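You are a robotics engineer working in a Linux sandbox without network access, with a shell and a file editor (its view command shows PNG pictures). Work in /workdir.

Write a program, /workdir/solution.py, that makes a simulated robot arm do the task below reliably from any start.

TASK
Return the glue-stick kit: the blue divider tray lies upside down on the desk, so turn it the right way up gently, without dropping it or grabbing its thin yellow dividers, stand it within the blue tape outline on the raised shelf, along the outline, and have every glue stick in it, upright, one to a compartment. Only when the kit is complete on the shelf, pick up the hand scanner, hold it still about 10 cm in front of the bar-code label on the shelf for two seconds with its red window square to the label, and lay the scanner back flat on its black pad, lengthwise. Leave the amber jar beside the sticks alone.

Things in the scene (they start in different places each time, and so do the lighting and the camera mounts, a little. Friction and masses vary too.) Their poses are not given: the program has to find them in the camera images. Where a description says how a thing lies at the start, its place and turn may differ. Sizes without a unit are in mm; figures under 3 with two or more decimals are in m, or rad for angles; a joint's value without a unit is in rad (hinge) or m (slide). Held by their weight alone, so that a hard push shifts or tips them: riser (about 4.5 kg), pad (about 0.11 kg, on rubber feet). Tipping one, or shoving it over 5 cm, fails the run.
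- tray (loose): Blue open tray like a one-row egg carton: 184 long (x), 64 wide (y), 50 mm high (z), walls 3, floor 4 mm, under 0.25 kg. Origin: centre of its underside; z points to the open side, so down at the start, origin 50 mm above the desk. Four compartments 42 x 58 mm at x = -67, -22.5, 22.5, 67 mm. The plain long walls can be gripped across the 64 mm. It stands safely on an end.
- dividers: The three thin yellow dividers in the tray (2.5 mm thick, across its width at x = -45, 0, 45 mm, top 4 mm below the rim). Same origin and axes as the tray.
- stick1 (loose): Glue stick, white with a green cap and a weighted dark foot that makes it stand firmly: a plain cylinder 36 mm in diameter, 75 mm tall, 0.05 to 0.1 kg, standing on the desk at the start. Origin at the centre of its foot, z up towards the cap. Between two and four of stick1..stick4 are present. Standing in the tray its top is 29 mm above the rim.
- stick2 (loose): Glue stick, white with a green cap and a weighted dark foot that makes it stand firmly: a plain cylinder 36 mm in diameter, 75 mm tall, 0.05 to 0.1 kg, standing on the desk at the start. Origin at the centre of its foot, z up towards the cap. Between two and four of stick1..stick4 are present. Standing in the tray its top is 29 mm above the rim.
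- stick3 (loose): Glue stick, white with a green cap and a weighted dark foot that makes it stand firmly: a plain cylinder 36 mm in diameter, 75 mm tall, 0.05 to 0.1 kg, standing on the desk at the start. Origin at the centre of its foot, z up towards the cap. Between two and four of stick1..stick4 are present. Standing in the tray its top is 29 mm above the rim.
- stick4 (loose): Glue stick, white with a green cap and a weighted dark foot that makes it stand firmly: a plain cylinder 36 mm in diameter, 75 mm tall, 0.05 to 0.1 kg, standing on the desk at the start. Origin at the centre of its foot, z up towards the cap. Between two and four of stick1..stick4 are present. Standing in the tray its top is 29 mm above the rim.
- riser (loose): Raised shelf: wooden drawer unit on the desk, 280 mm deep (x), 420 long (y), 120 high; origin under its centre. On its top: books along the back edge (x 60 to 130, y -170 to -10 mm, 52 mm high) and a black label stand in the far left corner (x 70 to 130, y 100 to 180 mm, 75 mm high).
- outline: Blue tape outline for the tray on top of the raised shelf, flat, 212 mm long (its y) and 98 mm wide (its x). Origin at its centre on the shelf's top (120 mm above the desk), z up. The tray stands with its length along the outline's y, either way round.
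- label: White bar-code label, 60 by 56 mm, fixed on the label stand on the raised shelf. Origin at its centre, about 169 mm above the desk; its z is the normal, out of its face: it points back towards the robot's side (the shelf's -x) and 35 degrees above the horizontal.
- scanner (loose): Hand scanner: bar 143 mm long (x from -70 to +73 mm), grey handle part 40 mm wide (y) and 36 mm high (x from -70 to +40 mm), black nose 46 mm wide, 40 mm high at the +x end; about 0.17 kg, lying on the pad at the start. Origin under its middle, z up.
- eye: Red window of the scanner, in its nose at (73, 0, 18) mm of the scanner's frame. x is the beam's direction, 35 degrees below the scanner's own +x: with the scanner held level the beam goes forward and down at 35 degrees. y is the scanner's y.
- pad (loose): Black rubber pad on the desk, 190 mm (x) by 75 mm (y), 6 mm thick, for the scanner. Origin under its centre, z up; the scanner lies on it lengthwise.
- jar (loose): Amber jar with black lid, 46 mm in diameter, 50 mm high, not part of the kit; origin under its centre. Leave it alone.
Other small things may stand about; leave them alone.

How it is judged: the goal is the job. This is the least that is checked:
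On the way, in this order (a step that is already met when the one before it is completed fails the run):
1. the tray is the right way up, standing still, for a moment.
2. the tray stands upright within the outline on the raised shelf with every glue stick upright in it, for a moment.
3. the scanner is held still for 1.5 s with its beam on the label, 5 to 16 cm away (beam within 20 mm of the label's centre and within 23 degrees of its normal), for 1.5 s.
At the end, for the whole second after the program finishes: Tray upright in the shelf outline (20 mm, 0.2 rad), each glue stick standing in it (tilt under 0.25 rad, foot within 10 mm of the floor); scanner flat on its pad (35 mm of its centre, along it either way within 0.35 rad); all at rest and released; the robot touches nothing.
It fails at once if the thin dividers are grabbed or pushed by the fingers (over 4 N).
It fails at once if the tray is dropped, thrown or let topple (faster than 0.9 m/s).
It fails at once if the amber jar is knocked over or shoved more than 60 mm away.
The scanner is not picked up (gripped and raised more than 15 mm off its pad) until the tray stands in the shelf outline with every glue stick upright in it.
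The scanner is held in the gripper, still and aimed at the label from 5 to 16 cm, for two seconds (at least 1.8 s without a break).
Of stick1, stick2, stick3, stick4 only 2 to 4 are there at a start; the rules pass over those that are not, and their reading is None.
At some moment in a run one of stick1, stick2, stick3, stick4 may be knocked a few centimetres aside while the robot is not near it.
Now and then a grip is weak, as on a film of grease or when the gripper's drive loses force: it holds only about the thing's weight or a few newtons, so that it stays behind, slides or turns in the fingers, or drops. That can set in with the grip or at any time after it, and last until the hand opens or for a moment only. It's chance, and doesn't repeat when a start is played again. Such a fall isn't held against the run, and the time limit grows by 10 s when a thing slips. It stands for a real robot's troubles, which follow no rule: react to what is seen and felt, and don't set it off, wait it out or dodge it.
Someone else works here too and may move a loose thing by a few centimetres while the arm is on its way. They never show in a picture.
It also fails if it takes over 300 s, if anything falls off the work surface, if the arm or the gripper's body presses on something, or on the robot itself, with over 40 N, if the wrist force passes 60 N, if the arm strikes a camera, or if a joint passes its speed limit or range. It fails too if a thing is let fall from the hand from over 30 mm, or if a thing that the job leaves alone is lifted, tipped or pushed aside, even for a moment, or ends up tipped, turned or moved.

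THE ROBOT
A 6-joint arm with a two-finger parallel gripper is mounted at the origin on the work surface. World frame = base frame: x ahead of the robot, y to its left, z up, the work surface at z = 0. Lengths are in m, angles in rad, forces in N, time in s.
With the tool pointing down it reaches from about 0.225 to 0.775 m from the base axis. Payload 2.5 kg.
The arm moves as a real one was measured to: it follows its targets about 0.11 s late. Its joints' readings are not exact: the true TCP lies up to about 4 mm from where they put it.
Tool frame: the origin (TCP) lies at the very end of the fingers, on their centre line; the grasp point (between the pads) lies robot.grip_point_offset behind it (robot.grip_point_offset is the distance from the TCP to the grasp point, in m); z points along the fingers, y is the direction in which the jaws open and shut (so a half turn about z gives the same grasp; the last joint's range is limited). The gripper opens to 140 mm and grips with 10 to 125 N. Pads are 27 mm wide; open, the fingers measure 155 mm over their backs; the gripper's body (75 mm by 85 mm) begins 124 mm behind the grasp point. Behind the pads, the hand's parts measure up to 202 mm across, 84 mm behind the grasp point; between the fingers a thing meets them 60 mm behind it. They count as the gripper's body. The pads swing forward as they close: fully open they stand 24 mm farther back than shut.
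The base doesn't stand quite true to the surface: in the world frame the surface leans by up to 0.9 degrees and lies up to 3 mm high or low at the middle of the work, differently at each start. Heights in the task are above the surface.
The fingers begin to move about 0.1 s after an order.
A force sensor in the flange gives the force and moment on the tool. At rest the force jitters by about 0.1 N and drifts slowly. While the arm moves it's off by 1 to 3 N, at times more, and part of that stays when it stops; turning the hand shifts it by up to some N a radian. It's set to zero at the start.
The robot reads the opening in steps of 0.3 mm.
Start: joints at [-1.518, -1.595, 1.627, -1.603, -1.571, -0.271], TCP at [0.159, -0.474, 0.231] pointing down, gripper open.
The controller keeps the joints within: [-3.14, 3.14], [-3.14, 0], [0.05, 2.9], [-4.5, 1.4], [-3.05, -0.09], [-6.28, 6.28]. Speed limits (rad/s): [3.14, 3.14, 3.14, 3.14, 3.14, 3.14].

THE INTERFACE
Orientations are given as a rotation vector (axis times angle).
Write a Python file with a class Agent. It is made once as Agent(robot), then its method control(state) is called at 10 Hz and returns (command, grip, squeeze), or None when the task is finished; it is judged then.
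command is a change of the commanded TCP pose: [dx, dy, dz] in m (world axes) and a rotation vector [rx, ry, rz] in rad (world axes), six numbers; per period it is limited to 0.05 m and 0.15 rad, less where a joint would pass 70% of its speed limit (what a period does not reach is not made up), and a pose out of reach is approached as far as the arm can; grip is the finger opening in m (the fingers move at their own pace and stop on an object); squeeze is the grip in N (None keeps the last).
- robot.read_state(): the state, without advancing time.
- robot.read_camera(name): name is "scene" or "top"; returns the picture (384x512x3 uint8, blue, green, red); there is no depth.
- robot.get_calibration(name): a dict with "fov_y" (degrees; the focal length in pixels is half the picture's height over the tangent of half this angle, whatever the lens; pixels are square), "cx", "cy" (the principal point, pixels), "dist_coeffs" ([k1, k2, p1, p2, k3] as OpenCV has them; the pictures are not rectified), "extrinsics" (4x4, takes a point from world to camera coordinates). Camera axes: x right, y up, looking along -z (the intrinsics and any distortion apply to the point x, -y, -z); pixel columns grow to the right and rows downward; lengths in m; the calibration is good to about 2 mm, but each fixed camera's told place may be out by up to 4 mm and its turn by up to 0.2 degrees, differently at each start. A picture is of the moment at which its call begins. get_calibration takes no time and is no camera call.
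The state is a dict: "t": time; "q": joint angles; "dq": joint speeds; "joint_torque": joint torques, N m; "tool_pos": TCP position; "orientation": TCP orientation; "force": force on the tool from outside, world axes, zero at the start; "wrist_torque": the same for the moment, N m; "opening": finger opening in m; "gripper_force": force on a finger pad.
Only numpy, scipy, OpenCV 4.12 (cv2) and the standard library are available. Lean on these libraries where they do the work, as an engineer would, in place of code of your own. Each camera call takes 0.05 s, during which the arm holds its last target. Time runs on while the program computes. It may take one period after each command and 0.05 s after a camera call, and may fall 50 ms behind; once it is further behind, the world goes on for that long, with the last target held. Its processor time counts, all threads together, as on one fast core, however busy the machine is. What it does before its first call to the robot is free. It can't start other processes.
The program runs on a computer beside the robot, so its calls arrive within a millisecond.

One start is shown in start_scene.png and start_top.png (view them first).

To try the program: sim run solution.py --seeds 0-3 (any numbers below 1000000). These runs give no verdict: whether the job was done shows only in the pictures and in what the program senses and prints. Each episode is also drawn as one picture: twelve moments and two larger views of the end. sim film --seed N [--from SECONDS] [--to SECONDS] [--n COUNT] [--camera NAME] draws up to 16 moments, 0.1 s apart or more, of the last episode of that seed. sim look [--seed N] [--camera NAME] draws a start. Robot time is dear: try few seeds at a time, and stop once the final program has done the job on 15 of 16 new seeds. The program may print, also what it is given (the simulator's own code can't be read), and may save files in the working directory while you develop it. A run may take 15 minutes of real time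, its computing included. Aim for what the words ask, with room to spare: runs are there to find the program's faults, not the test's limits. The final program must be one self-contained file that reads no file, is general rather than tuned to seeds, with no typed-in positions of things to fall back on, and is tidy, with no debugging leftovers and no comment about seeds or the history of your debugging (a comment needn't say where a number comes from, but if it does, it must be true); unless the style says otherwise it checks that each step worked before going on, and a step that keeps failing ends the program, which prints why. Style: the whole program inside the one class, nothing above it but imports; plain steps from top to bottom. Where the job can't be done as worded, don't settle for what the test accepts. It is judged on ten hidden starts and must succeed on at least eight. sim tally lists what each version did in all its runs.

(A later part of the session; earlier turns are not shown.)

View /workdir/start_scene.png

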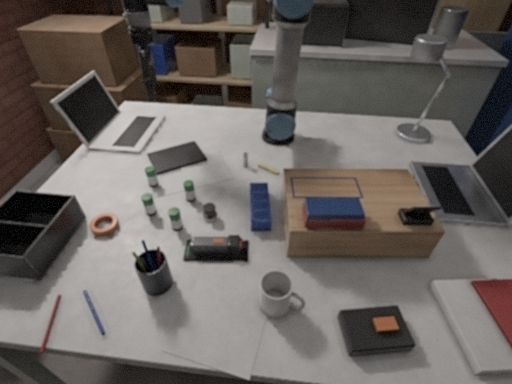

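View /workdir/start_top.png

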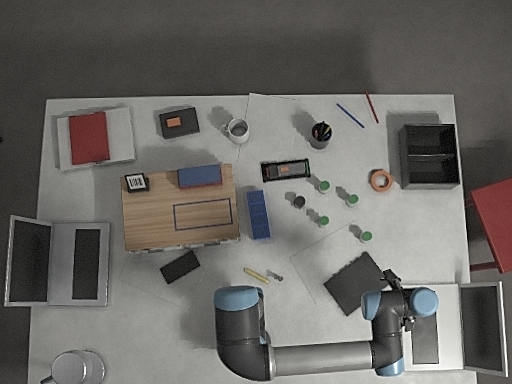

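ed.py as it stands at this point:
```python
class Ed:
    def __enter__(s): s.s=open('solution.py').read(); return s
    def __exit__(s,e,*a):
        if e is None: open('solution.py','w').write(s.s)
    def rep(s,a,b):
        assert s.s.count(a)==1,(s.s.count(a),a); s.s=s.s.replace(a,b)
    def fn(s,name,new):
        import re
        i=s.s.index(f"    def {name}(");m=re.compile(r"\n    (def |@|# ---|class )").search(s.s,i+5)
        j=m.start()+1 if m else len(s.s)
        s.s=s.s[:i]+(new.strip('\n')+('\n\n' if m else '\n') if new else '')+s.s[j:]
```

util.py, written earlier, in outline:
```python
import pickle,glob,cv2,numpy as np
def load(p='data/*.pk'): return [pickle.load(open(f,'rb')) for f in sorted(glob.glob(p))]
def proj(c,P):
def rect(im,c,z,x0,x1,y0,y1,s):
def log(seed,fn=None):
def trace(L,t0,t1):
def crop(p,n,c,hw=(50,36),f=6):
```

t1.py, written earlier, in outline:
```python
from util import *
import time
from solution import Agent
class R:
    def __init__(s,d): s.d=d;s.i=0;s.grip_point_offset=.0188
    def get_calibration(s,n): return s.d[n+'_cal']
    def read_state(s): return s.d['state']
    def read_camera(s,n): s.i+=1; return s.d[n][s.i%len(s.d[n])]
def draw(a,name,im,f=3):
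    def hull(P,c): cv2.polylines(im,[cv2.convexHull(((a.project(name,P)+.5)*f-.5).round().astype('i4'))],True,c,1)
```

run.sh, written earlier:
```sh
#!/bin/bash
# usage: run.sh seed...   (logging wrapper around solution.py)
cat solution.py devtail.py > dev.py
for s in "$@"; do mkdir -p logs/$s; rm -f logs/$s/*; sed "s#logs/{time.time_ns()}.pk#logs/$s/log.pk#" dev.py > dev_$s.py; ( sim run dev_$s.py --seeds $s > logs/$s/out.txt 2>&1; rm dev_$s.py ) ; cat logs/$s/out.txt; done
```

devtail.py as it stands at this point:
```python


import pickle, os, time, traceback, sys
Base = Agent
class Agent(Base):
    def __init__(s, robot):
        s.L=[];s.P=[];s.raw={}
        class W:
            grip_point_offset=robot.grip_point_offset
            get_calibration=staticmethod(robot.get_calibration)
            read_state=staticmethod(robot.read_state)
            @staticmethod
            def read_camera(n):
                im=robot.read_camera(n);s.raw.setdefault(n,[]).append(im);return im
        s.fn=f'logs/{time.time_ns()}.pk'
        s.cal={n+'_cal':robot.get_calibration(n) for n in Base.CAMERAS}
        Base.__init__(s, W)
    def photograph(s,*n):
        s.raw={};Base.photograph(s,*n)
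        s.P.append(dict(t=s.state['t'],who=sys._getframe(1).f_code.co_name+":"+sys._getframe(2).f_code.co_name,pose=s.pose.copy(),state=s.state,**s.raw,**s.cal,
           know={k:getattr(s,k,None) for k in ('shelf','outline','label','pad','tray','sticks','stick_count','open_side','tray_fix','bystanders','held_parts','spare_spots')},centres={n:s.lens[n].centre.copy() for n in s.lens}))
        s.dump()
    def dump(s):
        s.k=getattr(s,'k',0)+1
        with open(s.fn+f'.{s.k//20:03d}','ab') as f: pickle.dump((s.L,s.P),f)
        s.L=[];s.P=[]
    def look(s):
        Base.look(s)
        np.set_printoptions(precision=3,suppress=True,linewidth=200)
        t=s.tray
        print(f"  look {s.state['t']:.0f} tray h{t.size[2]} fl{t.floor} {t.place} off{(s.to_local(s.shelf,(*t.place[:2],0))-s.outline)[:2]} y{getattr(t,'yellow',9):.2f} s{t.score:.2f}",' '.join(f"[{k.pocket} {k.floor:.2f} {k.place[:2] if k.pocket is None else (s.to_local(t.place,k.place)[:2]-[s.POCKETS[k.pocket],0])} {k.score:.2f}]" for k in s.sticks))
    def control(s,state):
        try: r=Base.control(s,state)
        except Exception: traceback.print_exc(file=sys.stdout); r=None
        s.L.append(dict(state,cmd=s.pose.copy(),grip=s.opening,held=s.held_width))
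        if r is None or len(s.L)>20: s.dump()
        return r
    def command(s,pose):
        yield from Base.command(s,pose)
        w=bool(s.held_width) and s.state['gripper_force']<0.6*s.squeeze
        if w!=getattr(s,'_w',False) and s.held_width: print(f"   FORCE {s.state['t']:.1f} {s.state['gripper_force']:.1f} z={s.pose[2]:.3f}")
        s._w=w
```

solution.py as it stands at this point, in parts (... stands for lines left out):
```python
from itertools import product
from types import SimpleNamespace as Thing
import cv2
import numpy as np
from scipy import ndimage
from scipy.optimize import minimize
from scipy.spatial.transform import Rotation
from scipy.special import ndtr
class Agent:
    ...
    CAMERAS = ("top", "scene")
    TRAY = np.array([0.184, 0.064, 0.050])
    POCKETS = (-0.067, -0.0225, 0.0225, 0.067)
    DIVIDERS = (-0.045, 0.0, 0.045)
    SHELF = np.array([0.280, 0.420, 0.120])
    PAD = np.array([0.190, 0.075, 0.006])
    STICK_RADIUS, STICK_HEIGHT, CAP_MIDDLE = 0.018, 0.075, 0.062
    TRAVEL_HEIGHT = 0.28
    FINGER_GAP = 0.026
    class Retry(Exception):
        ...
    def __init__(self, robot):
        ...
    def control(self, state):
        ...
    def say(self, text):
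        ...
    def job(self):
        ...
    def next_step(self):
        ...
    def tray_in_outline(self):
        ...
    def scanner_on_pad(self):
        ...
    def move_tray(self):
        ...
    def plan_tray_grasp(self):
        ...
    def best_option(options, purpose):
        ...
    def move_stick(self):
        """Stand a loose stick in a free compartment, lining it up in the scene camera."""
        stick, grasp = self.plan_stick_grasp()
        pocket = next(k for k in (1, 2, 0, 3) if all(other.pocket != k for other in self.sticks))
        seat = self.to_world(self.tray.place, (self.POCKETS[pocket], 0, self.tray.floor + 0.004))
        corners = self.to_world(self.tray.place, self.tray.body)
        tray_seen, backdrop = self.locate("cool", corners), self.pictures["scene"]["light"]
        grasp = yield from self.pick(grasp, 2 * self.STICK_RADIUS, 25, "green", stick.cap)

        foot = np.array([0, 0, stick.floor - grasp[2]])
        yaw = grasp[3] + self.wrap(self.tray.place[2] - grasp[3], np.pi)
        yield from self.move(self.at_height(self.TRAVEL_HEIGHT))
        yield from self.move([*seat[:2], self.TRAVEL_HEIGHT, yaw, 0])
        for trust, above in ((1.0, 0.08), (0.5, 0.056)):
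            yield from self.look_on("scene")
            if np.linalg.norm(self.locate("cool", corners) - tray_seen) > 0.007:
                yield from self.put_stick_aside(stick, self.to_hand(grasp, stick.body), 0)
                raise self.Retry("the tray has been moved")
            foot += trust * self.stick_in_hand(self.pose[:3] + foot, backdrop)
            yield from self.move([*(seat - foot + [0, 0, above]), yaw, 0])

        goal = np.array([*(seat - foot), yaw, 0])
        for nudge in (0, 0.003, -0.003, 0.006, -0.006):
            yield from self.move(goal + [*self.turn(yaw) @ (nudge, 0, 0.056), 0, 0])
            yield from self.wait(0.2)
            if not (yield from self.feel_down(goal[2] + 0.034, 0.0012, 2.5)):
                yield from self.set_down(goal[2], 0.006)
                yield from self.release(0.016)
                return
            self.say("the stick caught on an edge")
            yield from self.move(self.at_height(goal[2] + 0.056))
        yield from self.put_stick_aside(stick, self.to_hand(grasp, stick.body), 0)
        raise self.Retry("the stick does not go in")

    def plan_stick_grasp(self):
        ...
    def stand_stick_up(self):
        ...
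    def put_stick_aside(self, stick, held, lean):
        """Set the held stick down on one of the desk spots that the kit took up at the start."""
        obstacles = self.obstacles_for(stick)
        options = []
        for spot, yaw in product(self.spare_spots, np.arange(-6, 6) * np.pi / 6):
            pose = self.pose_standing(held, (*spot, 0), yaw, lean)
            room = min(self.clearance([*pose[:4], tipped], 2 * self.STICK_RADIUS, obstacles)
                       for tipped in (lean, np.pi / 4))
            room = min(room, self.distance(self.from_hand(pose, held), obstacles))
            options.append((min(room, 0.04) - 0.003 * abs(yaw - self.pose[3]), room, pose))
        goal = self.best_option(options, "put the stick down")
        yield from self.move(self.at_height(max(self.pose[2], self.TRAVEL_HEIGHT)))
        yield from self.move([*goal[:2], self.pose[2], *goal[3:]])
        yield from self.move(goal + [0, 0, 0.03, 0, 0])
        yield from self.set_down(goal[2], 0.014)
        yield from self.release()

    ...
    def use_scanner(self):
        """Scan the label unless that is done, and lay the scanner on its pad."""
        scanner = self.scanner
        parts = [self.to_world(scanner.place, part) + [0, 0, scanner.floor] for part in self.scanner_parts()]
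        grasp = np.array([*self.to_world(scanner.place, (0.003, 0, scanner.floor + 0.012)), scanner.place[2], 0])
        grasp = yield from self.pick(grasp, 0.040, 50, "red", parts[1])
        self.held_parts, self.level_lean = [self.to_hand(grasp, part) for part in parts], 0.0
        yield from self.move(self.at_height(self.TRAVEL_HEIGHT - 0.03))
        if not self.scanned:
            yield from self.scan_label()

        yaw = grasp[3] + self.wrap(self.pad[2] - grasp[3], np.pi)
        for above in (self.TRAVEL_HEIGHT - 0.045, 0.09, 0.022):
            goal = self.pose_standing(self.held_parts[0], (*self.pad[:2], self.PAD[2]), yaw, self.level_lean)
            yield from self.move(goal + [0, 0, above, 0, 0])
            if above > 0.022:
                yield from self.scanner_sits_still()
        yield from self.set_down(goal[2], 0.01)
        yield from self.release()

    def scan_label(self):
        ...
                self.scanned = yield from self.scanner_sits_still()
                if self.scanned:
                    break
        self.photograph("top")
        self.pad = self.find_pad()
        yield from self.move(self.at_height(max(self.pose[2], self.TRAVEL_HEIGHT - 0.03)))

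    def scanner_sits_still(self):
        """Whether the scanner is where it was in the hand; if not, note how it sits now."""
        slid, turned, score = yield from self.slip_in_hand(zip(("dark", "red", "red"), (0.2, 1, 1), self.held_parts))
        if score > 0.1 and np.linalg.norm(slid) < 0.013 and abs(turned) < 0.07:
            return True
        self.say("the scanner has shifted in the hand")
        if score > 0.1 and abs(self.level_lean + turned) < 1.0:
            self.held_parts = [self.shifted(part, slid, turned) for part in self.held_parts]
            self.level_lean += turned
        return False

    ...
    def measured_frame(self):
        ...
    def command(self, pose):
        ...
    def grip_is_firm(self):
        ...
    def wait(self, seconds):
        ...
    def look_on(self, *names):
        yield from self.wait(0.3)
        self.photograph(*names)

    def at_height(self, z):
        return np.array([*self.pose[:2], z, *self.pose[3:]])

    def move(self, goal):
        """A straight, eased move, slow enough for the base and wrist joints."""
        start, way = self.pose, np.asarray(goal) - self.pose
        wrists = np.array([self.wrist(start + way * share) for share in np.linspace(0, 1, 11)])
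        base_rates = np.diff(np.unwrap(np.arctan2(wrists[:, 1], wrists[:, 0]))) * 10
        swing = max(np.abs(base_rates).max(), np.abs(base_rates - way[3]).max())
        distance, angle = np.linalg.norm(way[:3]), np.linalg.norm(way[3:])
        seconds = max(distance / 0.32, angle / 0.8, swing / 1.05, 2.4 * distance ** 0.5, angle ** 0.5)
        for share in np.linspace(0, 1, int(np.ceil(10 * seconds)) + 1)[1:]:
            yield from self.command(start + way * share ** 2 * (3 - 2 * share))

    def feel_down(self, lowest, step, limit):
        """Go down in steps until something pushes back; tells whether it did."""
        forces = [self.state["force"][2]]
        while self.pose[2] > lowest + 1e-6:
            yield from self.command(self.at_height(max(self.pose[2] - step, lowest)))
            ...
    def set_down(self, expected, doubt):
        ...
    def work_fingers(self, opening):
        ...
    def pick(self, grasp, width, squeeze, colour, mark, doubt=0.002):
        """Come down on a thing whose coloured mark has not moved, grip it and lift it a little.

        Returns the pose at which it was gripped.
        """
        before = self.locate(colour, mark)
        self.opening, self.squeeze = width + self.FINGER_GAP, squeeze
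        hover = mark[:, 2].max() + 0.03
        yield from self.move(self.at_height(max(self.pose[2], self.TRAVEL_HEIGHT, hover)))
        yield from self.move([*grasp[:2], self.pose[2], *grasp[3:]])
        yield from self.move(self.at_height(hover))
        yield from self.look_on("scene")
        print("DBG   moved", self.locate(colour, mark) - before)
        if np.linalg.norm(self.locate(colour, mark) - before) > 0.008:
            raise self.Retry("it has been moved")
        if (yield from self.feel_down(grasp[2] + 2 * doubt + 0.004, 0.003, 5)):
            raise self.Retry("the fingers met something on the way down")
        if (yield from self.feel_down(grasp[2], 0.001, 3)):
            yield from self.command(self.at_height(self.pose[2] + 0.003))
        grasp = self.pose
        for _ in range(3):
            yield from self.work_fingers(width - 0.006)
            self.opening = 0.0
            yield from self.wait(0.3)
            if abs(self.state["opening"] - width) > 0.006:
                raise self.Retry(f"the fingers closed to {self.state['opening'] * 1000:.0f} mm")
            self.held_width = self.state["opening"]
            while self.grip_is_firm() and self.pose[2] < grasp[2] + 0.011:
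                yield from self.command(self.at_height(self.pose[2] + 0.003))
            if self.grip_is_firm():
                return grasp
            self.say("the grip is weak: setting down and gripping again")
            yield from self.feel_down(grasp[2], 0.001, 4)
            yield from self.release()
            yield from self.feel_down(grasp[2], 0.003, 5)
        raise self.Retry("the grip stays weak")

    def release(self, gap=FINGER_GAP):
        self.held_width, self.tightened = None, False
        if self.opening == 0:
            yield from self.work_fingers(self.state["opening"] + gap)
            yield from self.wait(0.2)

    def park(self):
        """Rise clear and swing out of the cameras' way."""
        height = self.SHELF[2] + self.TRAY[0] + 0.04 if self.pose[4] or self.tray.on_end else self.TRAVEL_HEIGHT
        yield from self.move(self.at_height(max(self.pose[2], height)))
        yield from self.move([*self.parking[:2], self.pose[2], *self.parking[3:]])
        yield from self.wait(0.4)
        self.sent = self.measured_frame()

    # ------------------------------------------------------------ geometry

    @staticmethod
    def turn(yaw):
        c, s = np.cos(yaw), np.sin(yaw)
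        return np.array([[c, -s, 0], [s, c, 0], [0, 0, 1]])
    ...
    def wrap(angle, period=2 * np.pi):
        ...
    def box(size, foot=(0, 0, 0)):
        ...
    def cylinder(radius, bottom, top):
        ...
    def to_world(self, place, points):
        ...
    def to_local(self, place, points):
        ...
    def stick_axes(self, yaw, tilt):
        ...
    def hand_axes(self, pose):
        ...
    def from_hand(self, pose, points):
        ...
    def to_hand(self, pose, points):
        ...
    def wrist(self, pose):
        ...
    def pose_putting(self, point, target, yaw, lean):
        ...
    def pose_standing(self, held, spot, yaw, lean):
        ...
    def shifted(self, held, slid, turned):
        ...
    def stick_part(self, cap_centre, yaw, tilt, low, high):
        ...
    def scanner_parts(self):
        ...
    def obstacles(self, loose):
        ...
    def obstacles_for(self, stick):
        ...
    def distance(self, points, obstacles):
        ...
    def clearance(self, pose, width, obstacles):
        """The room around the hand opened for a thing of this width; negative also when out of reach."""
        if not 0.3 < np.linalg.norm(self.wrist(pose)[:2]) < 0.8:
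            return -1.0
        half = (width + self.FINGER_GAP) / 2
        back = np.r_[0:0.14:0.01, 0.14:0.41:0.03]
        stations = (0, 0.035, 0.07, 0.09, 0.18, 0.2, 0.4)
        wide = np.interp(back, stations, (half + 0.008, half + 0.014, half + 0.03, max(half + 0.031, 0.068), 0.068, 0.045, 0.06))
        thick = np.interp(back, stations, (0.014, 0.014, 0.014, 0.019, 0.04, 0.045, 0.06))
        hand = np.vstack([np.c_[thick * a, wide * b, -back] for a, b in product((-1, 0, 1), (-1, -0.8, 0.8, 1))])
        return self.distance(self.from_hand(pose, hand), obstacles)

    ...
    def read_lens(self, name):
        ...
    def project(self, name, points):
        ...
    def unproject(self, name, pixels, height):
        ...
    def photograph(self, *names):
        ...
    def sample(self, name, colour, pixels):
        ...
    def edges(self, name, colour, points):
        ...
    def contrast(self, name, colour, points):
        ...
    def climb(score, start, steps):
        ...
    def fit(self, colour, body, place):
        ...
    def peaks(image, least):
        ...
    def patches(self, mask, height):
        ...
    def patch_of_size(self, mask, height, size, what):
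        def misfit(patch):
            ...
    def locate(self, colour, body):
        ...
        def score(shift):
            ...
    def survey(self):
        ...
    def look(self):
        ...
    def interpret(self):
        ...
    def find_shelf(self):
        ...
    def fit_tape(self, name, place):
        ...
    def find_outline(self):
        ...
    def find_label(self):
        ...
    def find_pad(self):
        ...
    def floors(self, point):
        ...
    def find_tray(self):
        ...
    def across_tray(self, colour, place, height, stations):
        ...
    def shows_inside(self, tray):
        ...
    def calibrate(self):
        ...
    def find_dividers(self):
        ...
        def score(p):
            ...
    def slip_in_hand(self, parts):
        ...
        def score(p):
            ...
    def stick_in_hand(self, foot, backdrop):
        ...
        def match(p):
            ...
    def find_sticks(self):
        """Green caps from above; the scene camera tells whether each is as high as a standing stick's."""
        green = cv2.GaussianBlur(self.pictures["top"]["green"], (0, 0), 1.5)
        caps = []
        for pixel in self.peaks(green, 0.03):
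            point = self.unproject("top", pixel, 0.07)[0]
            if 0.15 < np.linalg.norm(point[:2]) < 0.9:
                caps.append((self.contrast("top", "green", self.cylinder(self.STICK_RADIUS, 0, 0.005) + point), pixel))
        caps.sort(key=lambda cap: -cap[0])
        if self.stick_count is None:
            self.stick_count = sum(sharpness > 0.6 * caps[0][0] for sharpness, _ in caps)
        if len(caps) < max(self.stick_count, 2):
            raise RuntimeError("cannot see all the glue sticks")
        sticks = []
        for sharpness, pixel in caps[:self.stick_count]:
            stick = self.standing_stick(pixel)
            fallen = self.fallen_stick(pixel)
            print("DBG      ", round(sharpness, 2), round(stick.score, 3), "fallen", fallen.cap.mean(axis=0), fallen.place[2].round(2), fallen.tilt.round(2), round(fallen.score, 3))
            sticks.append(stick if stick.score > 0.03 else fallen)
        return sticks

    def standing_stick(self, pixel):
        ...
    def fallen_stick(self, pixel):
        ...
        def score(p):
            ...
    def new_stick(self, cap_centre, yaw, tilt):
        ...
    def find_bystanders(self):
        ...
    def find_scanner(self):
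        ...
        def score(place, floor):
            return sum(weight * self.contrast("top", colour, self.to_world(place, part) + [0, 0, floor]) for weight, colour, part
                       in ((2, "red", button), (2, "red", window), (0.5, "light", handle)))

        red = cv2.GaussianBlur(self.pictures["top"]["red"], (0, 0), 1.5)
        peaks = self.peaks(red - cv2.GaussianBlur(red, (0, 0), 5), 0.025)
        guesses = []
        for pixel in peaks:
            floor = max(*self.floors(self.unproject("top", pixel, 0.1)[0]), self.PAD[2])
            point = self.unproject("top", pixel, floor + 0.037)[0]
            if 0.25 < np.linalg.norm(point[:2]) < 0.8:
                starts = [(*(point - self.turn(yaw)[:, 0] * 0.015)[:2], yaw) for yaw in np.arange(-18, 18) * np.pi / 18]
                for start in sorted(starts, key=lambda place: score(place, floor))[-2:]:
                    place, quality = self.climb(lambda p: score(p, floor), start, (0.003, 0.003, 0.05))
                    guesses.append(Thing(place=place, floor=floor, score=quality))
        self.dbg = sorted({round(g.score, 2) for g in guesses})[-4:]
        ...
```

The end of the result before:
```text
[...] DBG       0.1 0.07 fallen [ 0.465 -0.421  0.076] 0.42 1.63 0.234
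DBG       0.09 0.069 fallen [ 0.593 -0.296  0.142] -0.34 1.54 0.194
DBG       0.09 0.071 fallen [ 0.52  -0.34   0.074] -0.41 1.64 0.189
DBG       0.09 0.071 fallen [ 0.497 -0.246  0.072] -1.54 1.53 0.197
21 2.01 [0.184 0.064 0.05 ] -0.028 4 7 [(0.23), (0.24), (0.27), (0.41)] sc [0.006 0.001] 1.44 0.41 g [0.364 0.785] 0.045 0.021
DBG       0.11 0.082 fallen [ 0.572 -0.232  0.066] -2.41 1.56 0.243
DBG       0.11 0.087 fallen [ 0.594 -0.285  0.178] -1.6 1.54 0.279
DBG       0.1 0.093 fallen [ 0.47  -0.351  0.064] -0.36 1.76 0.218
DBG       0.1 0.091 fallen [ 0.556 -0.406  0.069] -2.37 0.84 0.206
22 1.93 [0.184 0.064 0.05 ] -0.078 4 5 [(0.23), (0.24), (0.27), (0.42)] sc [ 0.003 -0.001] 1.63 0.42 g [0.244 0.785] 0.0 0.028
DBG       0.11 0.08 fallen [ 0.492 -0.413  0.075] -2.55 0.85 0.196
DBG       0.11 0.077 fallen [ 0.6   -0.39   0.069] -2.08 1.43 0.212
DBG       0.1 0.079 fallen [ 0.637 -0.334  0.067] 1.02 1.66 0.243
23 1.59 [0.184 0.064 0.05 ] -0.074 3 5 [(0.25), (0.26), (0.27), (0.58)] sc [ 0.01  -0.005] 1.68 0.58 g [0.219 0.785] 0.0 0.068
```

```bash
cd /workdir; python3 - <<'E'
from ed import Ed
with Ed() as e:
    e.rep("stick.score > 0.03 else","stick.score > 0.018 else")
    e.rep('''                    guesses.append(Thing(place=place, floor=floor, score=quality))
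''','''                    nose = self.project("top", self.to_world(place, (0.056, 0, floor + 0.04)))
                    if self.sample("top", "light", nose)[0] < 0.55:
                        guesses.append(Thing(place=place, floor=floor, score=quality))
''')
    e.rep('''            fallen = self.fallen_stick(pixel)
            print("DBG      ", round(sharpness, 2), round(stick.score, 3), "fallen", fallen.cap.mean(axis=0), fallen.place[2].round(2), fallen.tilt.round(2), round(fallen.score, 3))
            sticks.append(stick if stick.score > 0.018 else fallen)''','''            sticks.append(stick if stick.score > 0.018 else self.fallen_stick(pixel))''')
E
python3 t1.py | sed 's/np.float64//g' | cut -c1-100
cat >> devtail.py <<'E'
    DROPS = {}
    def pick(s,grasp,width,*a,**k):
        g=yield from Base.pick(s,grasp,width,*a,**k)
        name=sys._getframe(1).f_code.co_name
        q=s.DROPS.get(name)
        d=q.pop(0) if q else None
        s.drop_at=None if d is None else s.state['t']+d
        return g
    _c=control
    def control(s,state):
        r=Agent._c(s,state)
        d=getattr(s,'drop_at',None)
        if r is not None and d and s.held_width and d<=state['t']<d+0.35:
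            if state['t']<d+0.1: print('  TEST DROP',round(state['t'],1),state['tool_pos'].round(3))
            return r[0],s.held_width+0.005,r[2]
        return r
E
sed -i 's/{k.pocket} {k.floor:.2f}/{k.pocket if k.standing else ("FALLEN",round(k.place[2],2),round(k.tilt,2))} {k.floor:.2f}/' devtail.py
sed -i 's#dev.py > dev_$s.py;#dev.py > dev_$s.py; [ -f drops/$s ] \&\& echo "Agent.DROPS=$(cat drops/$s)" >> dev_$s.py;#' run.sh
mkdir -p drops; echo '{"move_stick":[1.0,2.2,None,2.8,None,5.2],"use_scanner":[2.5]}' > drops/2;  echo '{"move_tray":[2.0,None,2.0],"move_stick":[3.2,None,4.2],"use_scanner":[1.0]}' > drops/10; ./run.sh 2 10 | sed 's/np.float64//g'
```

```text
0 0.82 [0.184 0.064 0.05 ] -0.053 4 4 [(0.12), (0.13), (0.14), (0.5)] sc [ 0.007 -0.003] 1.66 0.5 g 
1 0.79 [0.184 0.064 0.05 ] -0.063 3 6 [(0.11), (0.12), (0.15), (0.49)] sc [ 0.003 -0.007] 1.54 0.49 
2 0.85 [0.184 0.064 0.05 ] -0.063 3 5 [(0.16), (0.19), (0.25), (0.46)] sc [ 0.003 -0.005] 1.63 0.46 
3 0.76 [0.184 0.064 0.05 ] -0.038 3 5 [(0.13), (0.29), (0.31), (0.55)] sc [ 0.001 -0.004] 1.63 0.55 
4 0.78 [0.184 0.064 0.05 ] -0.039 3 6 [(0.13), (0.14), (0.16), (0.48)] sc [-0.012  0.   ] 1.34 0.48 
5 0.77 [0.184 0.064 0.05 ] -0.052 4 5 [(0.18), (0.28), (0.31), (0.45)] sc [ 0.004 -0.   ] 1.53 0.45 
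6 0.79 [0.184 0.064 0.05 ] -0.066 3 5 [(0.25), (0.27), (0.29), (0.46)] sc [0.009 0.001] 1.44 0.46 g 
7 0.75 [0.184 0.064 0.05 ] -0.055 4 5 [(0.1), (0.12), (0.23), (0.43)] sc [0.005 0.004] 1.58 0.43 g [
8 0.73 [0.184 0.064 0.05 ] -0.054 4 5 [(0.12), (0.13), (0.16), (0.44)] sc [-0.005 -0.   ] 1.44 0.44 
9 0.76 [0.184 0.064 0.05 ] -0.046 2 5 [(0.16), (0.3), (0.31), (0.58)] sc [-0.012  0.005] 1.46 0.58 g
10 0.83 [0.184 0.064 0.05 ] -0.047 2 4 [(0.13), (0.27), (0.28), (0.47)] sc [ 0.007 -0.002] 1.57 0.47
11 0.79 [0.184 0.064 0.05 ] -0.074 2 4 [(0.14), (0.19), (0.27), (0.47)] sc [ 0.011 -0.004] 1.72 0.47
12 0.73 [0.184 0.064 0.05 ] -0.08 2 6 [(0.11), (0.12), (0.19), (0.5)] sc [ 0.009 -0.003] 1.69 0.5 g 
13 0.78 [0.184 0.064 0.05 ] -0.061 4 4 [(0.14), (0.44)] sc [-0.004  0.001] 1.47 0.44 g [-2.952  0.78
14 0.85 [0.184 0.064 0.05 ] -0.065 4 5 [(0.17), (0.32), (0.34), (0.6)] sc [0.003 0.005] 1.43 0.6 g [
15 0.81 [0.184 0.064 0.05 ] -0.071 4 5 [(0.14), (0.27), (0.48)] sc [ 0.011 -0.004] 1.75 0.48 g [-0.2
16 0.83 [0.184 0.064 0.05 ] -0.044 3 5 [(0.16), (0.32), (0.34), (0.56)] sc [ 0.009 -0.005] 1.68 0.56
17 0.81 [0.184 0.064 0.05 ] -0.053 3 6 [(0.08), (0.1), (0.41)] sc [ 0.009 -0.006] 1.51 0.41 g [0.097
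18 1.02 [0.184 0.064 0.05 ] -0.093 4 5 [(0.15), (0.17), (0.32), (0.56)] sc [-0.009 -0.009] 1.49 0.56
19 0.75 [0.184 0.064 0.05 ] -0.048 3 6 [(0.11), (0.13), (0.15), (0.5)] sc [ 0.003 -0.003] 1.57 0.5 g
20 0.7 [0.184 0.064 0.05 ] -0.07 2 5 [(0.17), (0.21), (0.26), (0.35)] sc [-0.002 -0.   ] 1.51 0.35 g
21 0.84 [0.184 0.064 0.05 ] -0.028 4 7 [(0.1), (0.11), (0.24), (0.41)] sc [0.006 0.001] 1.44 0.41 g 
22 0.79 [0.184 0.064 0.05 ] -0.078 4 5 [(0.15), (0.23), (0.27), (0.42)] sc [ 0.003 -0.001] 1.63 0.42
23 0.74 [0.184 0.064 0.05 ] -0.074 3 5 [(0.09), (0.13), (0.27), (0.58)] sc [ 0.01  -0.005] 1.68 0.58
seed 2: stopped at 23.98 s: the force at the wrist passed 60 N (23.98 s, 1.23 s of it while the program computed)
  peaks (forces smoothed over 0.04 s; joint_speed as a share of its limit): {'wrist_N': 62.71, 'joint_speed': 0.66}; upsets: ['tray was moved 19 mm at 3.7 s']
  printed:
      0.0 s  move_tray
    DBG   moved [ 0.01506852 -0.00706591]
      4.7 s  it has been moved
      look 8 tray h0.05 fl0.0 [ 0.527 -0.097 -0.29 ] off[ 0.022 -0.307] y-0.06 s0.27 [None 0.00 [ 0.56  -0.416] 0.08] [None 0.00 [ 0.627 -0.277] 0.08] [None 0.00 [ 0.41  -0.331] 0.07]
      8.4 s  move_tray
    DBG   moved [-0.001  0.   ]
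    DBG   in hand [ 0.018 -0.01  -0.012] 0.08
     21.8 s  the tray has shifted in the hand
    DBG   in hand [ 0.001 -0.001 -0.005] 0.09
    DBG   touch True 0.0084
seed 2 drawn, picture: /workdir/pics/film_31_2.png
1 run
seed 10: ran (175.01 s, 9.61 s of it while the program computed)
  peaks (forces smoothed over 0.04 s; joint_speed as a share of its limit): {'wrist_N': 9.84, 'joint_speed': 0.51}; upsets: ['stick1 knocked at 17.9 s']
  printed:
      0.0 s  move_tray
    DBG   moved [-0.00167151 -0.00055278]
      TEST DROP 11.2 [0.443 0.048 0.249]
       FORCE 11.4 0.0 z=0.249
     11.8 s  it slipped out of the hand
      look 17 tray h0.05 fl0.12 [0.458 0.161 1.254] off[-0.009 -0.051] y-0.04 s0.39 [None 0.00 [ 0.578 -0.301] 0.07] [None 0.00 [ 0.463 -0.275] 0.06]
     17.3 s  move_tray
    DBG   moved [-0.  0.]
     26.3 s  the grip is weak: setting down and gripping again
    DBG   in hand [-0.001  0.003 -0.007] 0.11
    DBG   in hand [-0.002  0.002 -0.007] 0.11
    DBG   touch True 0.0066
    DBG   top error [ 0.003 -0.     0.   ]
      look 40 tray h0.184 fl0.12 [0.471 0.211 1.493] off[-0.003  0.001] y9.00 s0.34 [None 0.00 [ 0.581 -0.301] 0.07] [None 0.00 [ 0.508 -0.282] 0.06]
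     40.5 s  move_tray
    DBG   moved [-0.001  0.   ]
     52.2 s  the grip is weak: setting down and gripping again
     53.7 s  the grip is weak: setting down and gripping again
      TEST DROP 57.6 [0.474 0.223 0.248]
       FORCE 57.8 0.0 z=0.249
     58.2 s  it slipped out of the hand
      look 64 tray h0.05 fl0.12 [0.475 0.192 1.502] off[ 0.003 -0.018] y0.13 s0.27 [None 0.00 [ 0.581 -0.302] 0.07] [None 0.00 [ 0.508 -0.282] 0.06]
     63.7 s  move_tray
    DBG   moved [ 0. -0.]
    DBG   in hand [-0.001 -0.004 -0.009] 0.12
    DBG   in hand [ 0.001 -0.004 -0.019] 0.12
    DBG   touch True 0.0008
    DBG   top error [-0.003  0.    -0.   ]
    DBG   scene error -0.0020 0.0047 1.17
      look 84 tray h0.05 fl0.12 [0.474 0.211 1.486] off[-0.     0.001] y0.12 s0.25 [None 0.00 [ 0.581 -0.301] 0.07] [None 0.00 [ 0.508 -0.282] 0.06]
     84.0 s  move_stick
    DBG   moved [-0.001 -0.001]
    DBG   stick 0.0015 -0.0074 -0.77
      TEST DROP 95.8 [0.472 0.189 0.28 ]
       FORCE 96.2 0.0 z=0.270
     96.3 s  it slipped out of the hand
      look 100 tray h0.05 fl0.12 [0.474 0.211 1.486] off[-0.     0.001] y0.08 s0.25 [None 0.00 [ 0.581 -0.301] 0.07] [1 0.12 [0.006 0.006] 0.07]
    100.2 s  move_stick
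    DBG   moved [0.004 0.001]
    DBG   stick -0.0027 -0.0090 -0.59
    DBG   stick 0.0006 0.0005 -0.41
    DBG   touch True -0.0033
      look 122 tray h0.05 fl0.12 [0.474 0.211 1.486] off[0.    0.001] y0.05 s0.23 [2 0.12 [0.006 0.002] 0.08] [1 0.12 [0.003 0.005] 0.06]
    121.7 s  use_scanner
    DBG   moved [0.001 0.004]
      TEST DROP 133.4 [ 0.681 -0.062  0.214]
       FORCE 133.6 0.0 z=0.250
    134.0 s  it slipped out of the hand
      look 139 tray h0.05 fl0.12 [0.474 0.211 1.486] off[-0.     0.001] y0.05 s0.23 [2 0.12 [0.005 0.002] 0.08] [1 0.12 [0.003 0.004] 0.07]
    139.0 s  use_scanner
    DBG   moved [ 0.002 -0.006]
    DBG   in hand [0.003 0.007 0.025] 0.2
    DBG   in hand [0.004 0.007 0.023] 0.2
    DBG   in hand [ 0.002  0.007 -0.104] 0.11
    161.4 s  the scanner has shifted in the hand
    DBG   in hand [-0.002  0.002  0.059] 0.13
    DBG   touch True -0.0
      look 172 tray h0.05 fl0.12 [0.474 0.211 1.486] off[0. 0.] y0.05 s0.23 [2 0.12 [0.005 0.002] 0.08] [1 0.12 [0.004 0.005] 0.06]
    171.9 s  done: 2 sticks in the tray, label scanned, scanner on its pad
seed 10 drawn, picture: /workdir/pics/film_32_10.png
1 run
```

```bash
cd /workdir; python3 -c "
from util import *
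L,P=log(2);trace(L,14.5,30)
o=[crop(p,'scene',p['pose'][:3],(50,40),6) for p in P if 'slip' in p['who']]
dq=np.array([l['dq'] for l in L]);i=np.abs(dq).argmax(0);print([(round(L[k]['t'],1),float(dq[k,j].round(2))) for j,k in enumerate(i)])
L,P=log(10)
o+=[crop(p,'scene',p['pose'][:3],(50,40),6) for p in P if 'slip' in p['who']][-4:]
grid(o,3)" | awk 'NR%3==0 || NR>75' | tail -70;  sim film --seed 2 --from 22.5 --to 24 --n 8
```

View /tmp/a.png

```text
14.73 [ 0.5141 -0.0932  0.0267 -0.2904  0.7854] [-20.5  -5.   -8.4] [ 0.4  1.1 -0.5] [-0.41 -1.24 -0.  ] 89.8 0.0
15.03 [ 0.5141 -0.0932  0.0237 -0.2904  0.7854] [-20.5  -5.   -8.3] [-0.1  0.9 -0.5] [-0.41 -1.26 -0.02] 89.8 0.0
15.33 [ 0.5141 -0.0932  0.0207 -0.2904  0.7854] [-20.5  -5.   -8.3] [-0.3  1.5 -0.4] [-0.42 -1.25 -0.01] 89.8 0.0
15.63 [ 0.5141 -0.0932  0.0207 -0.2904  0.7854] [-20.5  -5.  -10.2] [-0.1  2.   0.5] [-0.34 -1.24 -0.09] 83.4 0.2
15.93 [ 0.5141 -0.0932  0.0207 -0.2904  0.7854] [-20.5  -5.  -10.2] [-0.1  1.8  0.6] [-0.38 -1.19 -0.02] 64.4 1.5
16.23 [ 0.5141 -0.0932  0.0237 -0.2904  0.7854] [-20.5  -5.  -13.1] [0.3 1.4 3. ] [-0.19 -0.86 -0.  ] 63.4 35.4
16.53 [ 0.5141 -0.0932  0.0327 -0.2904  0.7854] [-20.5  -5.  -16.4] [ 0.3  0.6 -2.6] [-0.51 -1.59 -0.02] 63.4 35.3
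16.83 [ 0.5141 -0.0932  0.0665 -0.2904  0.7854] [-20.6  -4.9 -38.5] [ 0.1  0.6 -3.5] [-0.54 -1.69 -0.03] 63.4 35.3
17.13 [ 0.5141 -0.0932  0.141  -0.2904  0.7854] [-20.4  -5.  -62.1] [-0.6  0.8 -4.5] [-0.5  -1.64 -0.02] 63.4 35.3
17.43 [ 0.5141 -0.0932  0.2155 -0.2904  0.7854] [-20.1  -5.2 -58.6] [-0.   0.8 -3.8] [-0.49 -1.57 -0.03] 63.4 35.3
17.73 [ 0.5141 -0.0932  0.2493 -0.2904  0.7854] [-20.1  -5.1 -27.9] [-0.4  0.5 -2.7] [-0.47 -1.51 -0.02] 63.4 35.3
18.03 [ 0.5135 -0.0686  0.2493 -0.3967  0.7854] [-19.9 -25.4 -10.7] [ 0.3 -0.9 -1.7] [-0.58 -1.59  0.02] 63.4 35.3
18.33 [ 0.5123 -0.0078  0.2493 -0.659   0.7854] [-19.5 -47.9 -10.6] [ 1.4 -0.2 -2.9] [-0.83 -1.5   0.01] 63.4 35.4
18.63 [ 0.5106  0.0694  0.2493 -0.9921  0.7854] [-19.2 -57.3 -10.6] [ 0.7 -0.2 -3.1] [-1.21 -1.22 -0.01] 63.4 35.3
18.93 [ 0.5091  0.1433  0.2493 -1.311   0.7854] [-19.2 -53.5 -10.5] [ 0.5 -0.4 -2.2] [-1.51 -0.73 -0.  ] 63.4 35.3
19.23 [ 0.508   0.1943  0.2493 -1.5307  0.7854] [-19.6 -36.5 -10.5] [-0.  -1.5 -2.6] [-1.63 -0.25  0.02] 63.4 35.3
19.53 [ 0.5078  0.2057  0.2493 -1.58    0.774 ] [-20.7  -9.3 -10.4] [-0.9 -0.5 -2.8] [-1.6   0.05  0.04] 63.4 35.3
19.83 [ 0.5078  0.2057  0.2493 -1.58    0.622 ] [-20.7  -5.2 -10.7] [-0.2 -1.8 -3. ] [-1.67  0.03  0.01] 63.4 35.3
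20.13 [ 0.5078  0.2057  0.2493 -1.58    0.3428] [-21.1  -5.1 -11.1] [-0.1 -1.4 -2.7] [-1.25  0.03  0.01] 63.4 35.3
20.43 [ 0.5078  0.2057  0.2493 -1.58    0.    ] [-21.4  -5.2 -11.4] [-0.3 -1.2 -1.6] [-0.52  0.04  0.01] 63.4 35.4
20.73 [ 0.5078  0.2057  0.2493 -1.58   -0.3428] [-21.3  -5.4 -11.3] [-1.  -0.6 -1.6] [0.34 0.03 0.01] 63.4 35.4
21.03 [ 0.5078  0.2057  0.2493 -1.58   -0.622 ] [-21.2  -5.3 -11. ] [ 0.1  1.  -0.9] [ 1.11  0.04 -0.01] 63.4 35.4
21.33 [ 0.5078  0.2057  0.2493 -1.58   -0.774 ] [-20.9  -5.  -10.8] [-0.6  0.6 -0.7] [1.64 0.02 0.01] 63.4 35.4
21.63 [ 0.5078  0.2057  0.2493 -1.58   -0.7854] [-20.6  -4.8 -10.7] [-0.3 -0.3 -1.2] [1.82 0.05 0.01] 63.4 35.4
22.08 [ 0.5078  0.2107  0.2493 -1.58   -0.7976] [-20.6  -9.5 -10.4] [ 0.4 -0.9 -0.9] [1.71 0.04 0.02] 63.4 35.4
22.18 [ 0.5078  0.2107  0.2462 -1.58   -0.7976] [-20.6  -7.4  -7.2] [-0.5  0.4 -0.5] [ 1.76  0.04 -0.  ] 63.4 35.4
22.28 [ 0.5078  0.2107  0.2387 -1.58   -0.7976] [-20.5  -5.4  -0.5] [-0.2  0.3 -0.1] [1.79 0.03 0.  ] 63.4 35.4
22.38 [ 0.5078  0.2107  0.2299 -1.58   -0.7976] [-20.5  -5.    4.9] [ 1.  -0.6  0.4] [1.72 0.04 0.01] 63.4 35.4
22.48 [ 0.5078  0.2107  0.2224 -1.58   -0.7976] [-20.5  -4.9   5.6] [-0.4 -0.5 -1.2] [1.76 0.04 0.01] 63.4 35.4
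22.58 [ 0.5078  0.2107  0.2193 -1.58   -0.7976] [-20.5  -4.9   0.5] [ 0.1 -1.5 -1.5] [1.8  0.03 0.02] 63.4 35.4
22.68 [ 0.5078  0.2107  0.2193 -1.58   -0.7976] [-20.6  -5.   -6.4] [-0.3  0.4 -1.1] [ 1.85  0.04 -0.  ] 63.4 35.4
22.78 [ 0.5078  0.2107  0.2193 -1.58   -0.7976] [-20.6  -5.   -9.7] [-1.  -0.2 -0.7] [1.84 0.04 0.  ] 63.4 35.4
22.88 [ 0.5078  0.2107  0.2193 -1.58   -0.7976] [-20.6  -5.  -10.4] [-0.1  0.  -0.8] [1.8  0.04 0.01] 63.4 35.4
[(7.2, -1.03), (10.8, 1.2), (10.8, -2.03), (6.0, 1.21), (20.5, -1.16), (19.1, 1.08)]
picture: /workdir/pics/part_0_2.png
```

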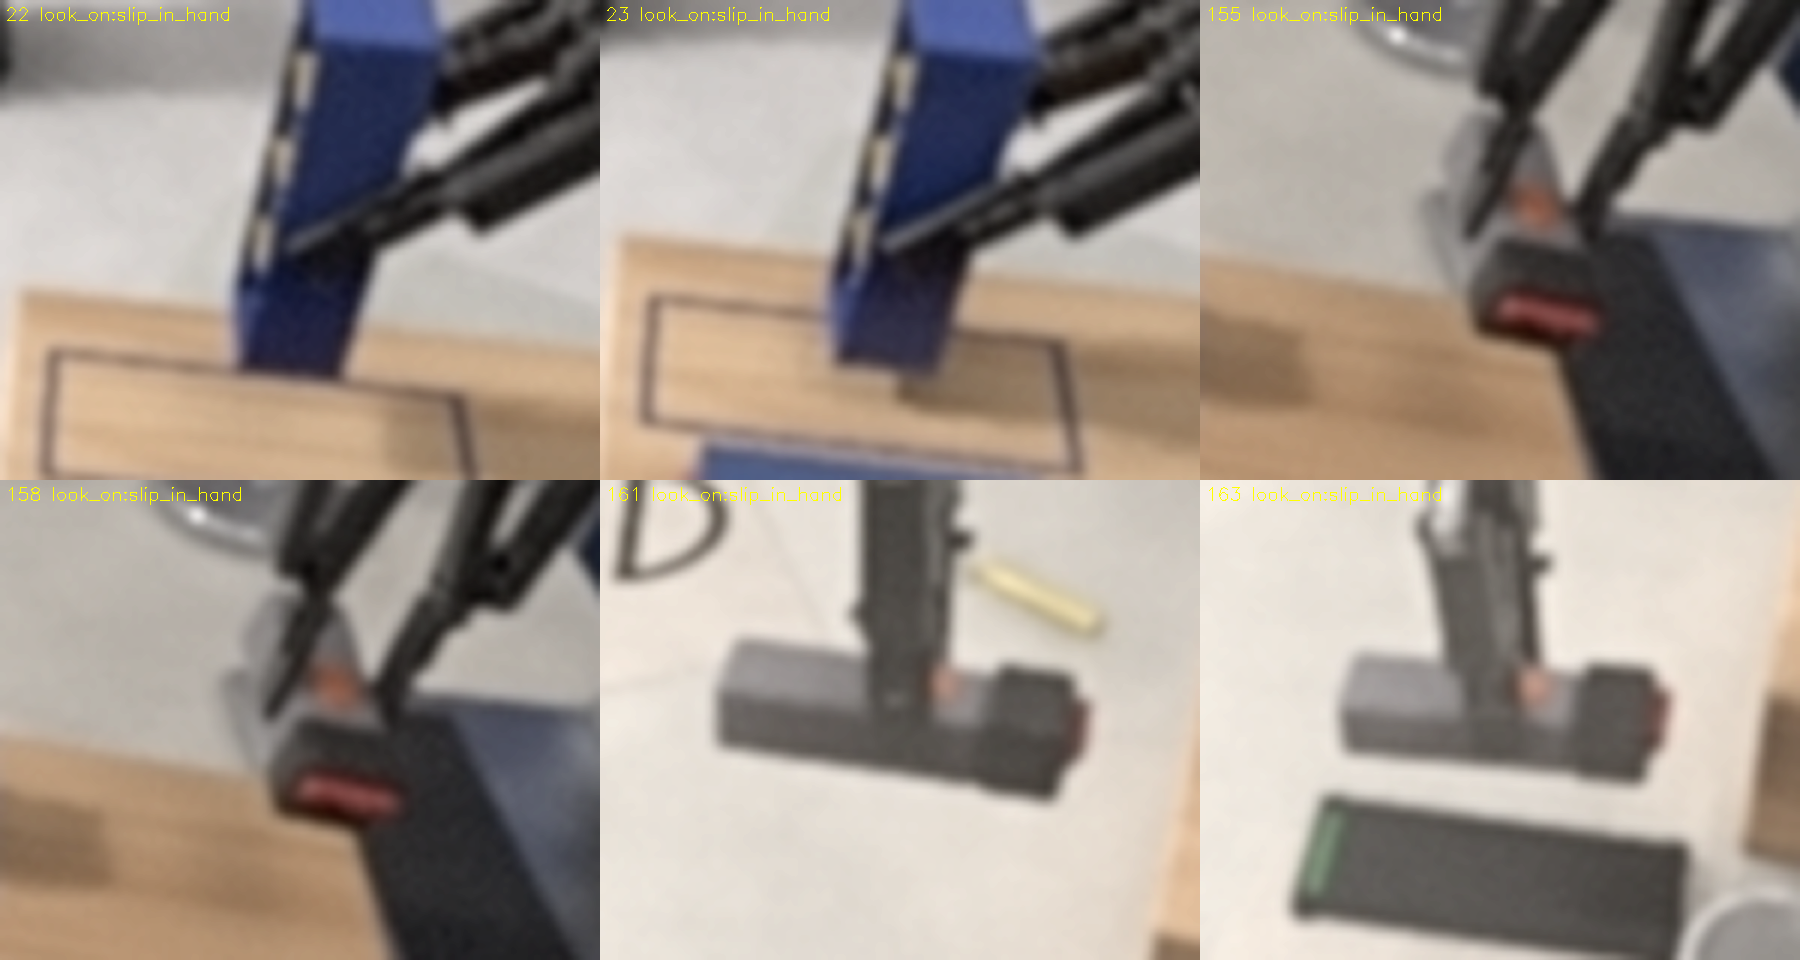

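```bash
cd /workdir; python3 - <<'E'
from ed import Ed
with Ed() as e:
    e.fn('wrist','''
    def joints(self, pose):
        """The arm's angles for a hand pose, up to constant offsets; the elbow reads 0 when it is out of reach."""
        shoulder, upper, fore, offset, link, tool = 0.1625, 0.425, 0.3922, 0.1333, 0.0997, 0.3434
        fingers = self.hand_axes(pose)[:, 2]
        wrist = pose[:3] - tool * fingers
        base = np.arctan2(wrist[1], wrist[0]) - np.arcsin(min(offset / np.linalg.norm(wrist[:2]), 1))
        (out, _, up), fingers = wrist @ self.turn(base), fingers @ self.turn(base)
        pitch = np.arctan2(fingers[0], -fingers[2])
        out, up = out - link * np.cos(pitch), up - link * np.sin(pitch) - shoulder
        elbow = np.arccos(np.clip((out ** 2 + up ** 2 - upper ** 2 - fore ** 2) / (2 * upper * fore), -1, 1))
        lift = -np.arctan2(up, out) - np.arctan2(fore * np.sin(elbow), upper + fore * np.cos(elbow))
        return np.array([base, lift, elbow, -pitch - lift - elbow, np.arcsin(fingers[1]), base - pose[3]])

    def within_reach(self, pose):
        return 0.35 < self.joints(np.asarray(pose))[2] < 2.65
''')
    e.fn('move','''
    def move(self, goal):
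        """A straight, eased move, slow enough for every joint."""
        start, way = self.pose, np.asarray(goal) - self.pose
        angles = np.array([self.joints(start + way * share) for share in np.linspace(0, 1, 11)])
        swing = 10 * np.abs(self.wrap(np.diff(angles, axis=0))).max()
        distance, angle = np.linalg.norm(way[:3]), np.linalg.norm(way[3:])
        seconds = max(distance / 0.32, angle / 0.8, swing / 1.15, 2.4 * distance ** 0.5, angle ** 0.5)
        for share in np.linspace(0, 1, int(np.ceil(10 * seconds)) + 1)[1:]:
            yield from self.command(start + way * share ** 2 * (3 - 2 * share))
''')
    e.fn('look_on','''
    def settle(self):
        """Come to rest, and make up for anything that the controller has cut from the commands."""
        yield from self.wait(0.3)
        position, axes = self.measured_frame()
        if np.linalg.norm(position - self.sent[0]) > 0.002 or np.abs(axes - self.sent[1]).max() > 0.01:
            print("DBG   RESYNC", position - self.sent[0])
            yield from self.wait(0.2)
            self.sent = self.measured_frame()
            yield from self.wait(0.6)

    def look_on(self):
        yield from self.settle()
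        self.photograph("scene")
''')
    e.s=e.s.replace('self.look_on("scene")','self.look_on()')
    e.fn('park','''
    def park(self):
        """Rise clear, above a tray on end if the hand is near one, and swing out of the cameras' way."""
        tall = self.tray.on_end or (self.pose[4] and self.pose[2] > self.SHELF[2])
        clear = self.at_height(max(self.pose[2], self.SHELF[2] + self.TRAY[0] + 0.04 if tall else self.TRAVEL_HEIGHT))
        yield from self.move(clear if self.within_reach(clear) else [*clear[:4], 0])
        yield from self.move([*self.parking[:2], self.pose[2], *self.parking[3:]])
        yield from self.settle()
''')
    e.rep('''        if not 0.3 < np.linalg.norm(self.wrist(pose)[:2]) < 0.8:''','''        if not (self.within_reach(pose) and self.within_reach([*pose[:2], self.TRAVEL_HEIGHT, *pose[3:]])):''')
    e.rep('''        yield from self.move(self.at_height(max(self.pose[2], self.TRAVEL_HEIGHT, hover)))
        yield from self.move([*grasp[:2], self.pose[2], *grasp[3:]])''','''        height = max(hover, self.TRAVEL_HEIGHT)
        if self.pose[2] < height:
            yield from self.move(self.at_height(height))
        yield from self.move([*grasp[:2], height, *grasp[3:]])''')
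    e.rep('''        yield from self.move(goal + [0, 0, 0.03, 0, 0])
''','''        yield from self.move(goal + [0, 0, 0.03, 0, 0])
        yield from self.settle()
''')
    i=e.s.index("        for above in (self.TRAVEL_HEIGHT - 0.045");j=e.s.index("        yield from self.set_down(goal[2], 0.01)")
    e.s=e.s[:i]+'''        pad = (*self.pad[:2], self.PAD[2])
        yield from self.move([*pad[:2], self.pose[2], yaw, self.level_lean])
        yield from self.move(self.at_height(0.11))
        yield from self.scanner_sits_still(outline_weight=1.0, tolerance=0.12)
        goal = self.pose_standing(self.held_parts[0], pad, yaw, self.level_lean)
        yield from self.move(goal + [0, 0, 0.022, 0, 0])
'''+e.s[j:]
    e.rep("def scanner_sits_still(self):","def scanner_sits_still(self, outline_weight=0.2, tolerance=0.07):")
    e.rep('(0.2, 1, 1)','(outline_weight, 1, 1)');e.rep("abs(turned) < 0.07","abs(turned) < tolerance")
E
cat > t6.py <<'E'
from t1 import *
for s in (0,9,10):
    L,P=log(s);a=at(P[-1])
    E=np.array([a.joints(l['cmd'])-l['q'] for l in L if np.abs(l['dq']).max()<.003 and np.abs(l['tool_pos']-l['cmd'][:3]).max()<1e-3])
    print(E.mean(0),E.std(0))
    for p in P:
        if p['t']>100 and p['pose'][2]>.08 and p['state']['opening']<.045 and p['state']['opening']>.037:
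            a=at(p);g=np.array([.003,0,.012,0,0]);parts=[a.to_hand(g,b) for b in a.scanner_parts()]
            a.look_on=lambda:iter(())
            for w in (.2,1):
                print(s,round(p['t']),p['pose'][2:],w,end='');list(a.slip_in_hand(zip(("dark","red","red"),(w,1,1),parts)))
E
python3 t6.py; python3 t1.py | sed 's/.*sc//'
```

```text
[ 0.001  0.    -0.001  1.571  1.571 -0.001] [0.    0.    0.    0.001 0.    0.067]
0 152 [0.29  1.656 0.   ] 0.2DBG   in hand [0.008 0.001 0.077] 0.16
0 152 [0.29  1.656 0.   ] 1DBG   in hand [ 0.009 -0.003 -0.016] 0.32
0 156 [0.22  0.132 0.   ] 0.2DBG   in hand [ 0.004 -0.002  0.006] 0.21
0 156 [0.22  0.132 0.   ] 1DBG   in hand [ 0.009 -0.003  0.075] 0.31
[ 0.001  0.    -0.001  1.571  1.571 -0.008] [0.001 0.    0.    0.001 0.    0.068]
9 108 [0.29 1.47 0.  ] 0.2DBG   in hand [ 0.01  -0.006 -0.067] 0.21
9 108 [0.29 1.47 0.  ] 1DBG   in hand [ 0.011 -0.008 -0.06 ] 0.44
9 112 [0.22  0.076 0.   ] 0.2DBG   in hand [ 0.006 -0.004  0.038] 0.18
9 112 [0.22  0.076 0.   ] 1DBG   in hand [ 0.005 -0.003  0.083] 0.31
[ 0.001  0.    -0.001  1.571  1.571 -0.063] [0.    0.    0.    0.001 0.    0.088]
10 100 [ 0.28  -1.247  0.   ] 0.2DBG   in hand [ 0.015  0.015 -0.974] 0.02
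10 100 [ 0.28  -1.247  0.   ] 1DBG   in hand [-0.01   0.015 -1.324] 0.07
10 155 [ 0.22  -0.089  0.   ] 0.2DBG   in hand [0.003 0.007 0.025] 0.2
10 155 [ 0.22  -0.089  0.   ] 1DBG   in hand [0.001 0.009 0.062] 0.27
10 158 [ 0.22  -0.089  0.   ] 0.2DBG   in hand [0.004 0.007 0.023] 0.2
10 158 [ 0.22  -0.089  0.   ] 1DBG   in hand [0.003 0.009 0.073] 0.27
10 158 [ 0.22  -0.089  0.   ] 0.2 [ 0.007 -0.003] 1.66 0.5 g [0.429 0.785] 0.0 0.049
 [ 0.003 -0.007] 1.54 0.49 g [-0.083  0.785] 0.0 0.053
 [ 0.003 -0.005] 1.63 0.46 g [-0.29   0.785] 0.0 0.044
 [ 0.001 -0.004] 1.63 0.55 g [-0.308  0.785] 0.0 0.035
 [-0.012  0.   ] 1.34 0.48 g [0.407 0.785] -0.06 0.016
 [ 0.004 -0.   ] 1.53 0.45 g [-0.302  0.785] 0.0 0.055
 [0.009 0.001] 1.44 0.46 g [0.239 0.785] 0.0 0.053
 [0.005 0.004] 1.58 0.43 g [-0.092  0.785] 0.0 0.037
 [-0.005 -0.   ] 1.44 0.44 g [-0.117  0.785] -0.015 0.017
 [-0.012  0.005] 1.46 0.58 g [-2.765  0.785] 0.0 0.03
 [ 0.007 -0.002] 1.57 0.47 g [0.364 0.785] 0.0 0.066
 [ 0.011 -0.004] 1.72 0.47 g [2.793 0.785] 0.0 0.073
 [ 0.009 -0.003] 1.69 0.5 g [0.113 0.785] 0.015 0.016
 [-0.004  0.001] 1.47 0.44 g [0.19  0.785] 0.03 0.016
 [0.003 0.005] 1.43 0.6 g [0.202 0.785] 0.0 0.015
 [ 0.011 -0.004] 1.75 0.48 g [-0.215  0.785] 0.0 0.036
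 [ 0.009 -0.005] 1.68 0.56 g [-2.824  0.785] 0.0 0.039
 [ 0.009 -0.006] 1.51 0.41 g [0.097 0.785] 0.0 0.047
 [-0.009 -0.009] 1.49 0.56 g [0.068 0.785] 0.0 0.03
 [ 0.003 -0.003] 1.57 0.5 g [0.036 0.785] 0.0 0.047
 [-0.002 -0.   ] 1.51 0.35 g [0.436 0.785] -0.0 0.037
 [0.006 0.001] 1.44 0.41 g [0.364 0.785] 0.045 0.021
 [ 0.003 -0.001] 1.63 0.42 g [0.244 0.785] 0.0 0.028
 [ 0.01  -0.005] 1.68 0.58 g [0.219 0.785] 0.0 0.068
Traceback (most recent call last):
  File "/workdir/t6.py", line 11, in <module>
    print(s,round(p['t']),p['pose'][2:],w,end='');list(a.slip_in_hand(zip(("dark","red","red"),(w,1,1),parts)))
                                                  ~~~~^^^^^^^^^^^^^^^^^^^^^^^^^^^^^^^^^^^^^^^^^^^^^^^^^^^^^^^^^
  File "/workdir/solution.py", line 802, in slip_in_hand
    starts = sorted(product((-0.02, 0, 0.02), (-0.012, 0, 0.012), np.arange(-7, 8) * 0.2), key=score)[-2:]
             ~~~~~~^^^^^^^^^^^^^^^^^^^^^^^^^^^^^^^^^^^^^^^^^^^^^^^^^^^^^^^^^^^^^^^^^^^^^^^^^^^^^^^^^^
  File "/workdir/solution.py", line 799, in score
    return sum(weight * self.contrast("scene", colour, self.from_hand(self.pose, self.shifted(points, p[:2], p[2])))
           ~~~^^^^^^^^^^^^^^^^^^^^^^^^^^^^^^^^^^^^^^^^^^^^^^^^^^^^^^^^^^^^^^^^^^^^^^^^^^^^^^^^^^^^^^^^^^^^^^^^^^^^^^
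  File "/workdir/solution.py", line 799, in <genexpr>
    return sum(weight * self.contrast("scene", colour, self.from_hand(self.pose, self.shifted(points, p[:2], p[2])))
                        ~~~~~~~~~~~~~^^^^^^^^^^^^^^^^^^^^^^^^^^^^^^^^^^^^^^^^^^^^^^^^^^^^^^^^^^^^^^^^^^^^^^^^^^^^^^^
  File "/workdir/solution.py", line 591, in contrast
    steps, lengths = self.edges(name, colour, points)
                     ~~~~~~~~~~^^^^^^^^^^^^^^^^^^^^^^
  File "/workdir/solution.py", line 586, in edges
    inside, outside = self.sample(name, colour, np.reshape([rim - outward, rim + outward], (-1, 2))).reshape(
                      ~~~~~~~~~~~^^^^^^^^^^^^^^^^^^^^^^^^^^^^^^^^^^^^^^^^^^^^^^^^^^^^^^^^^^^^^^^^^^^
  File "/workdir/solution.py", line 576, in sample
    return ndimage.map_coordinates(self.pictures[name][colour], pixels.T[::-1], order=1, mode="nearest")
                                   ~~~~~~~~~~~~~^^^^^^
KeyError: 'scene'
```

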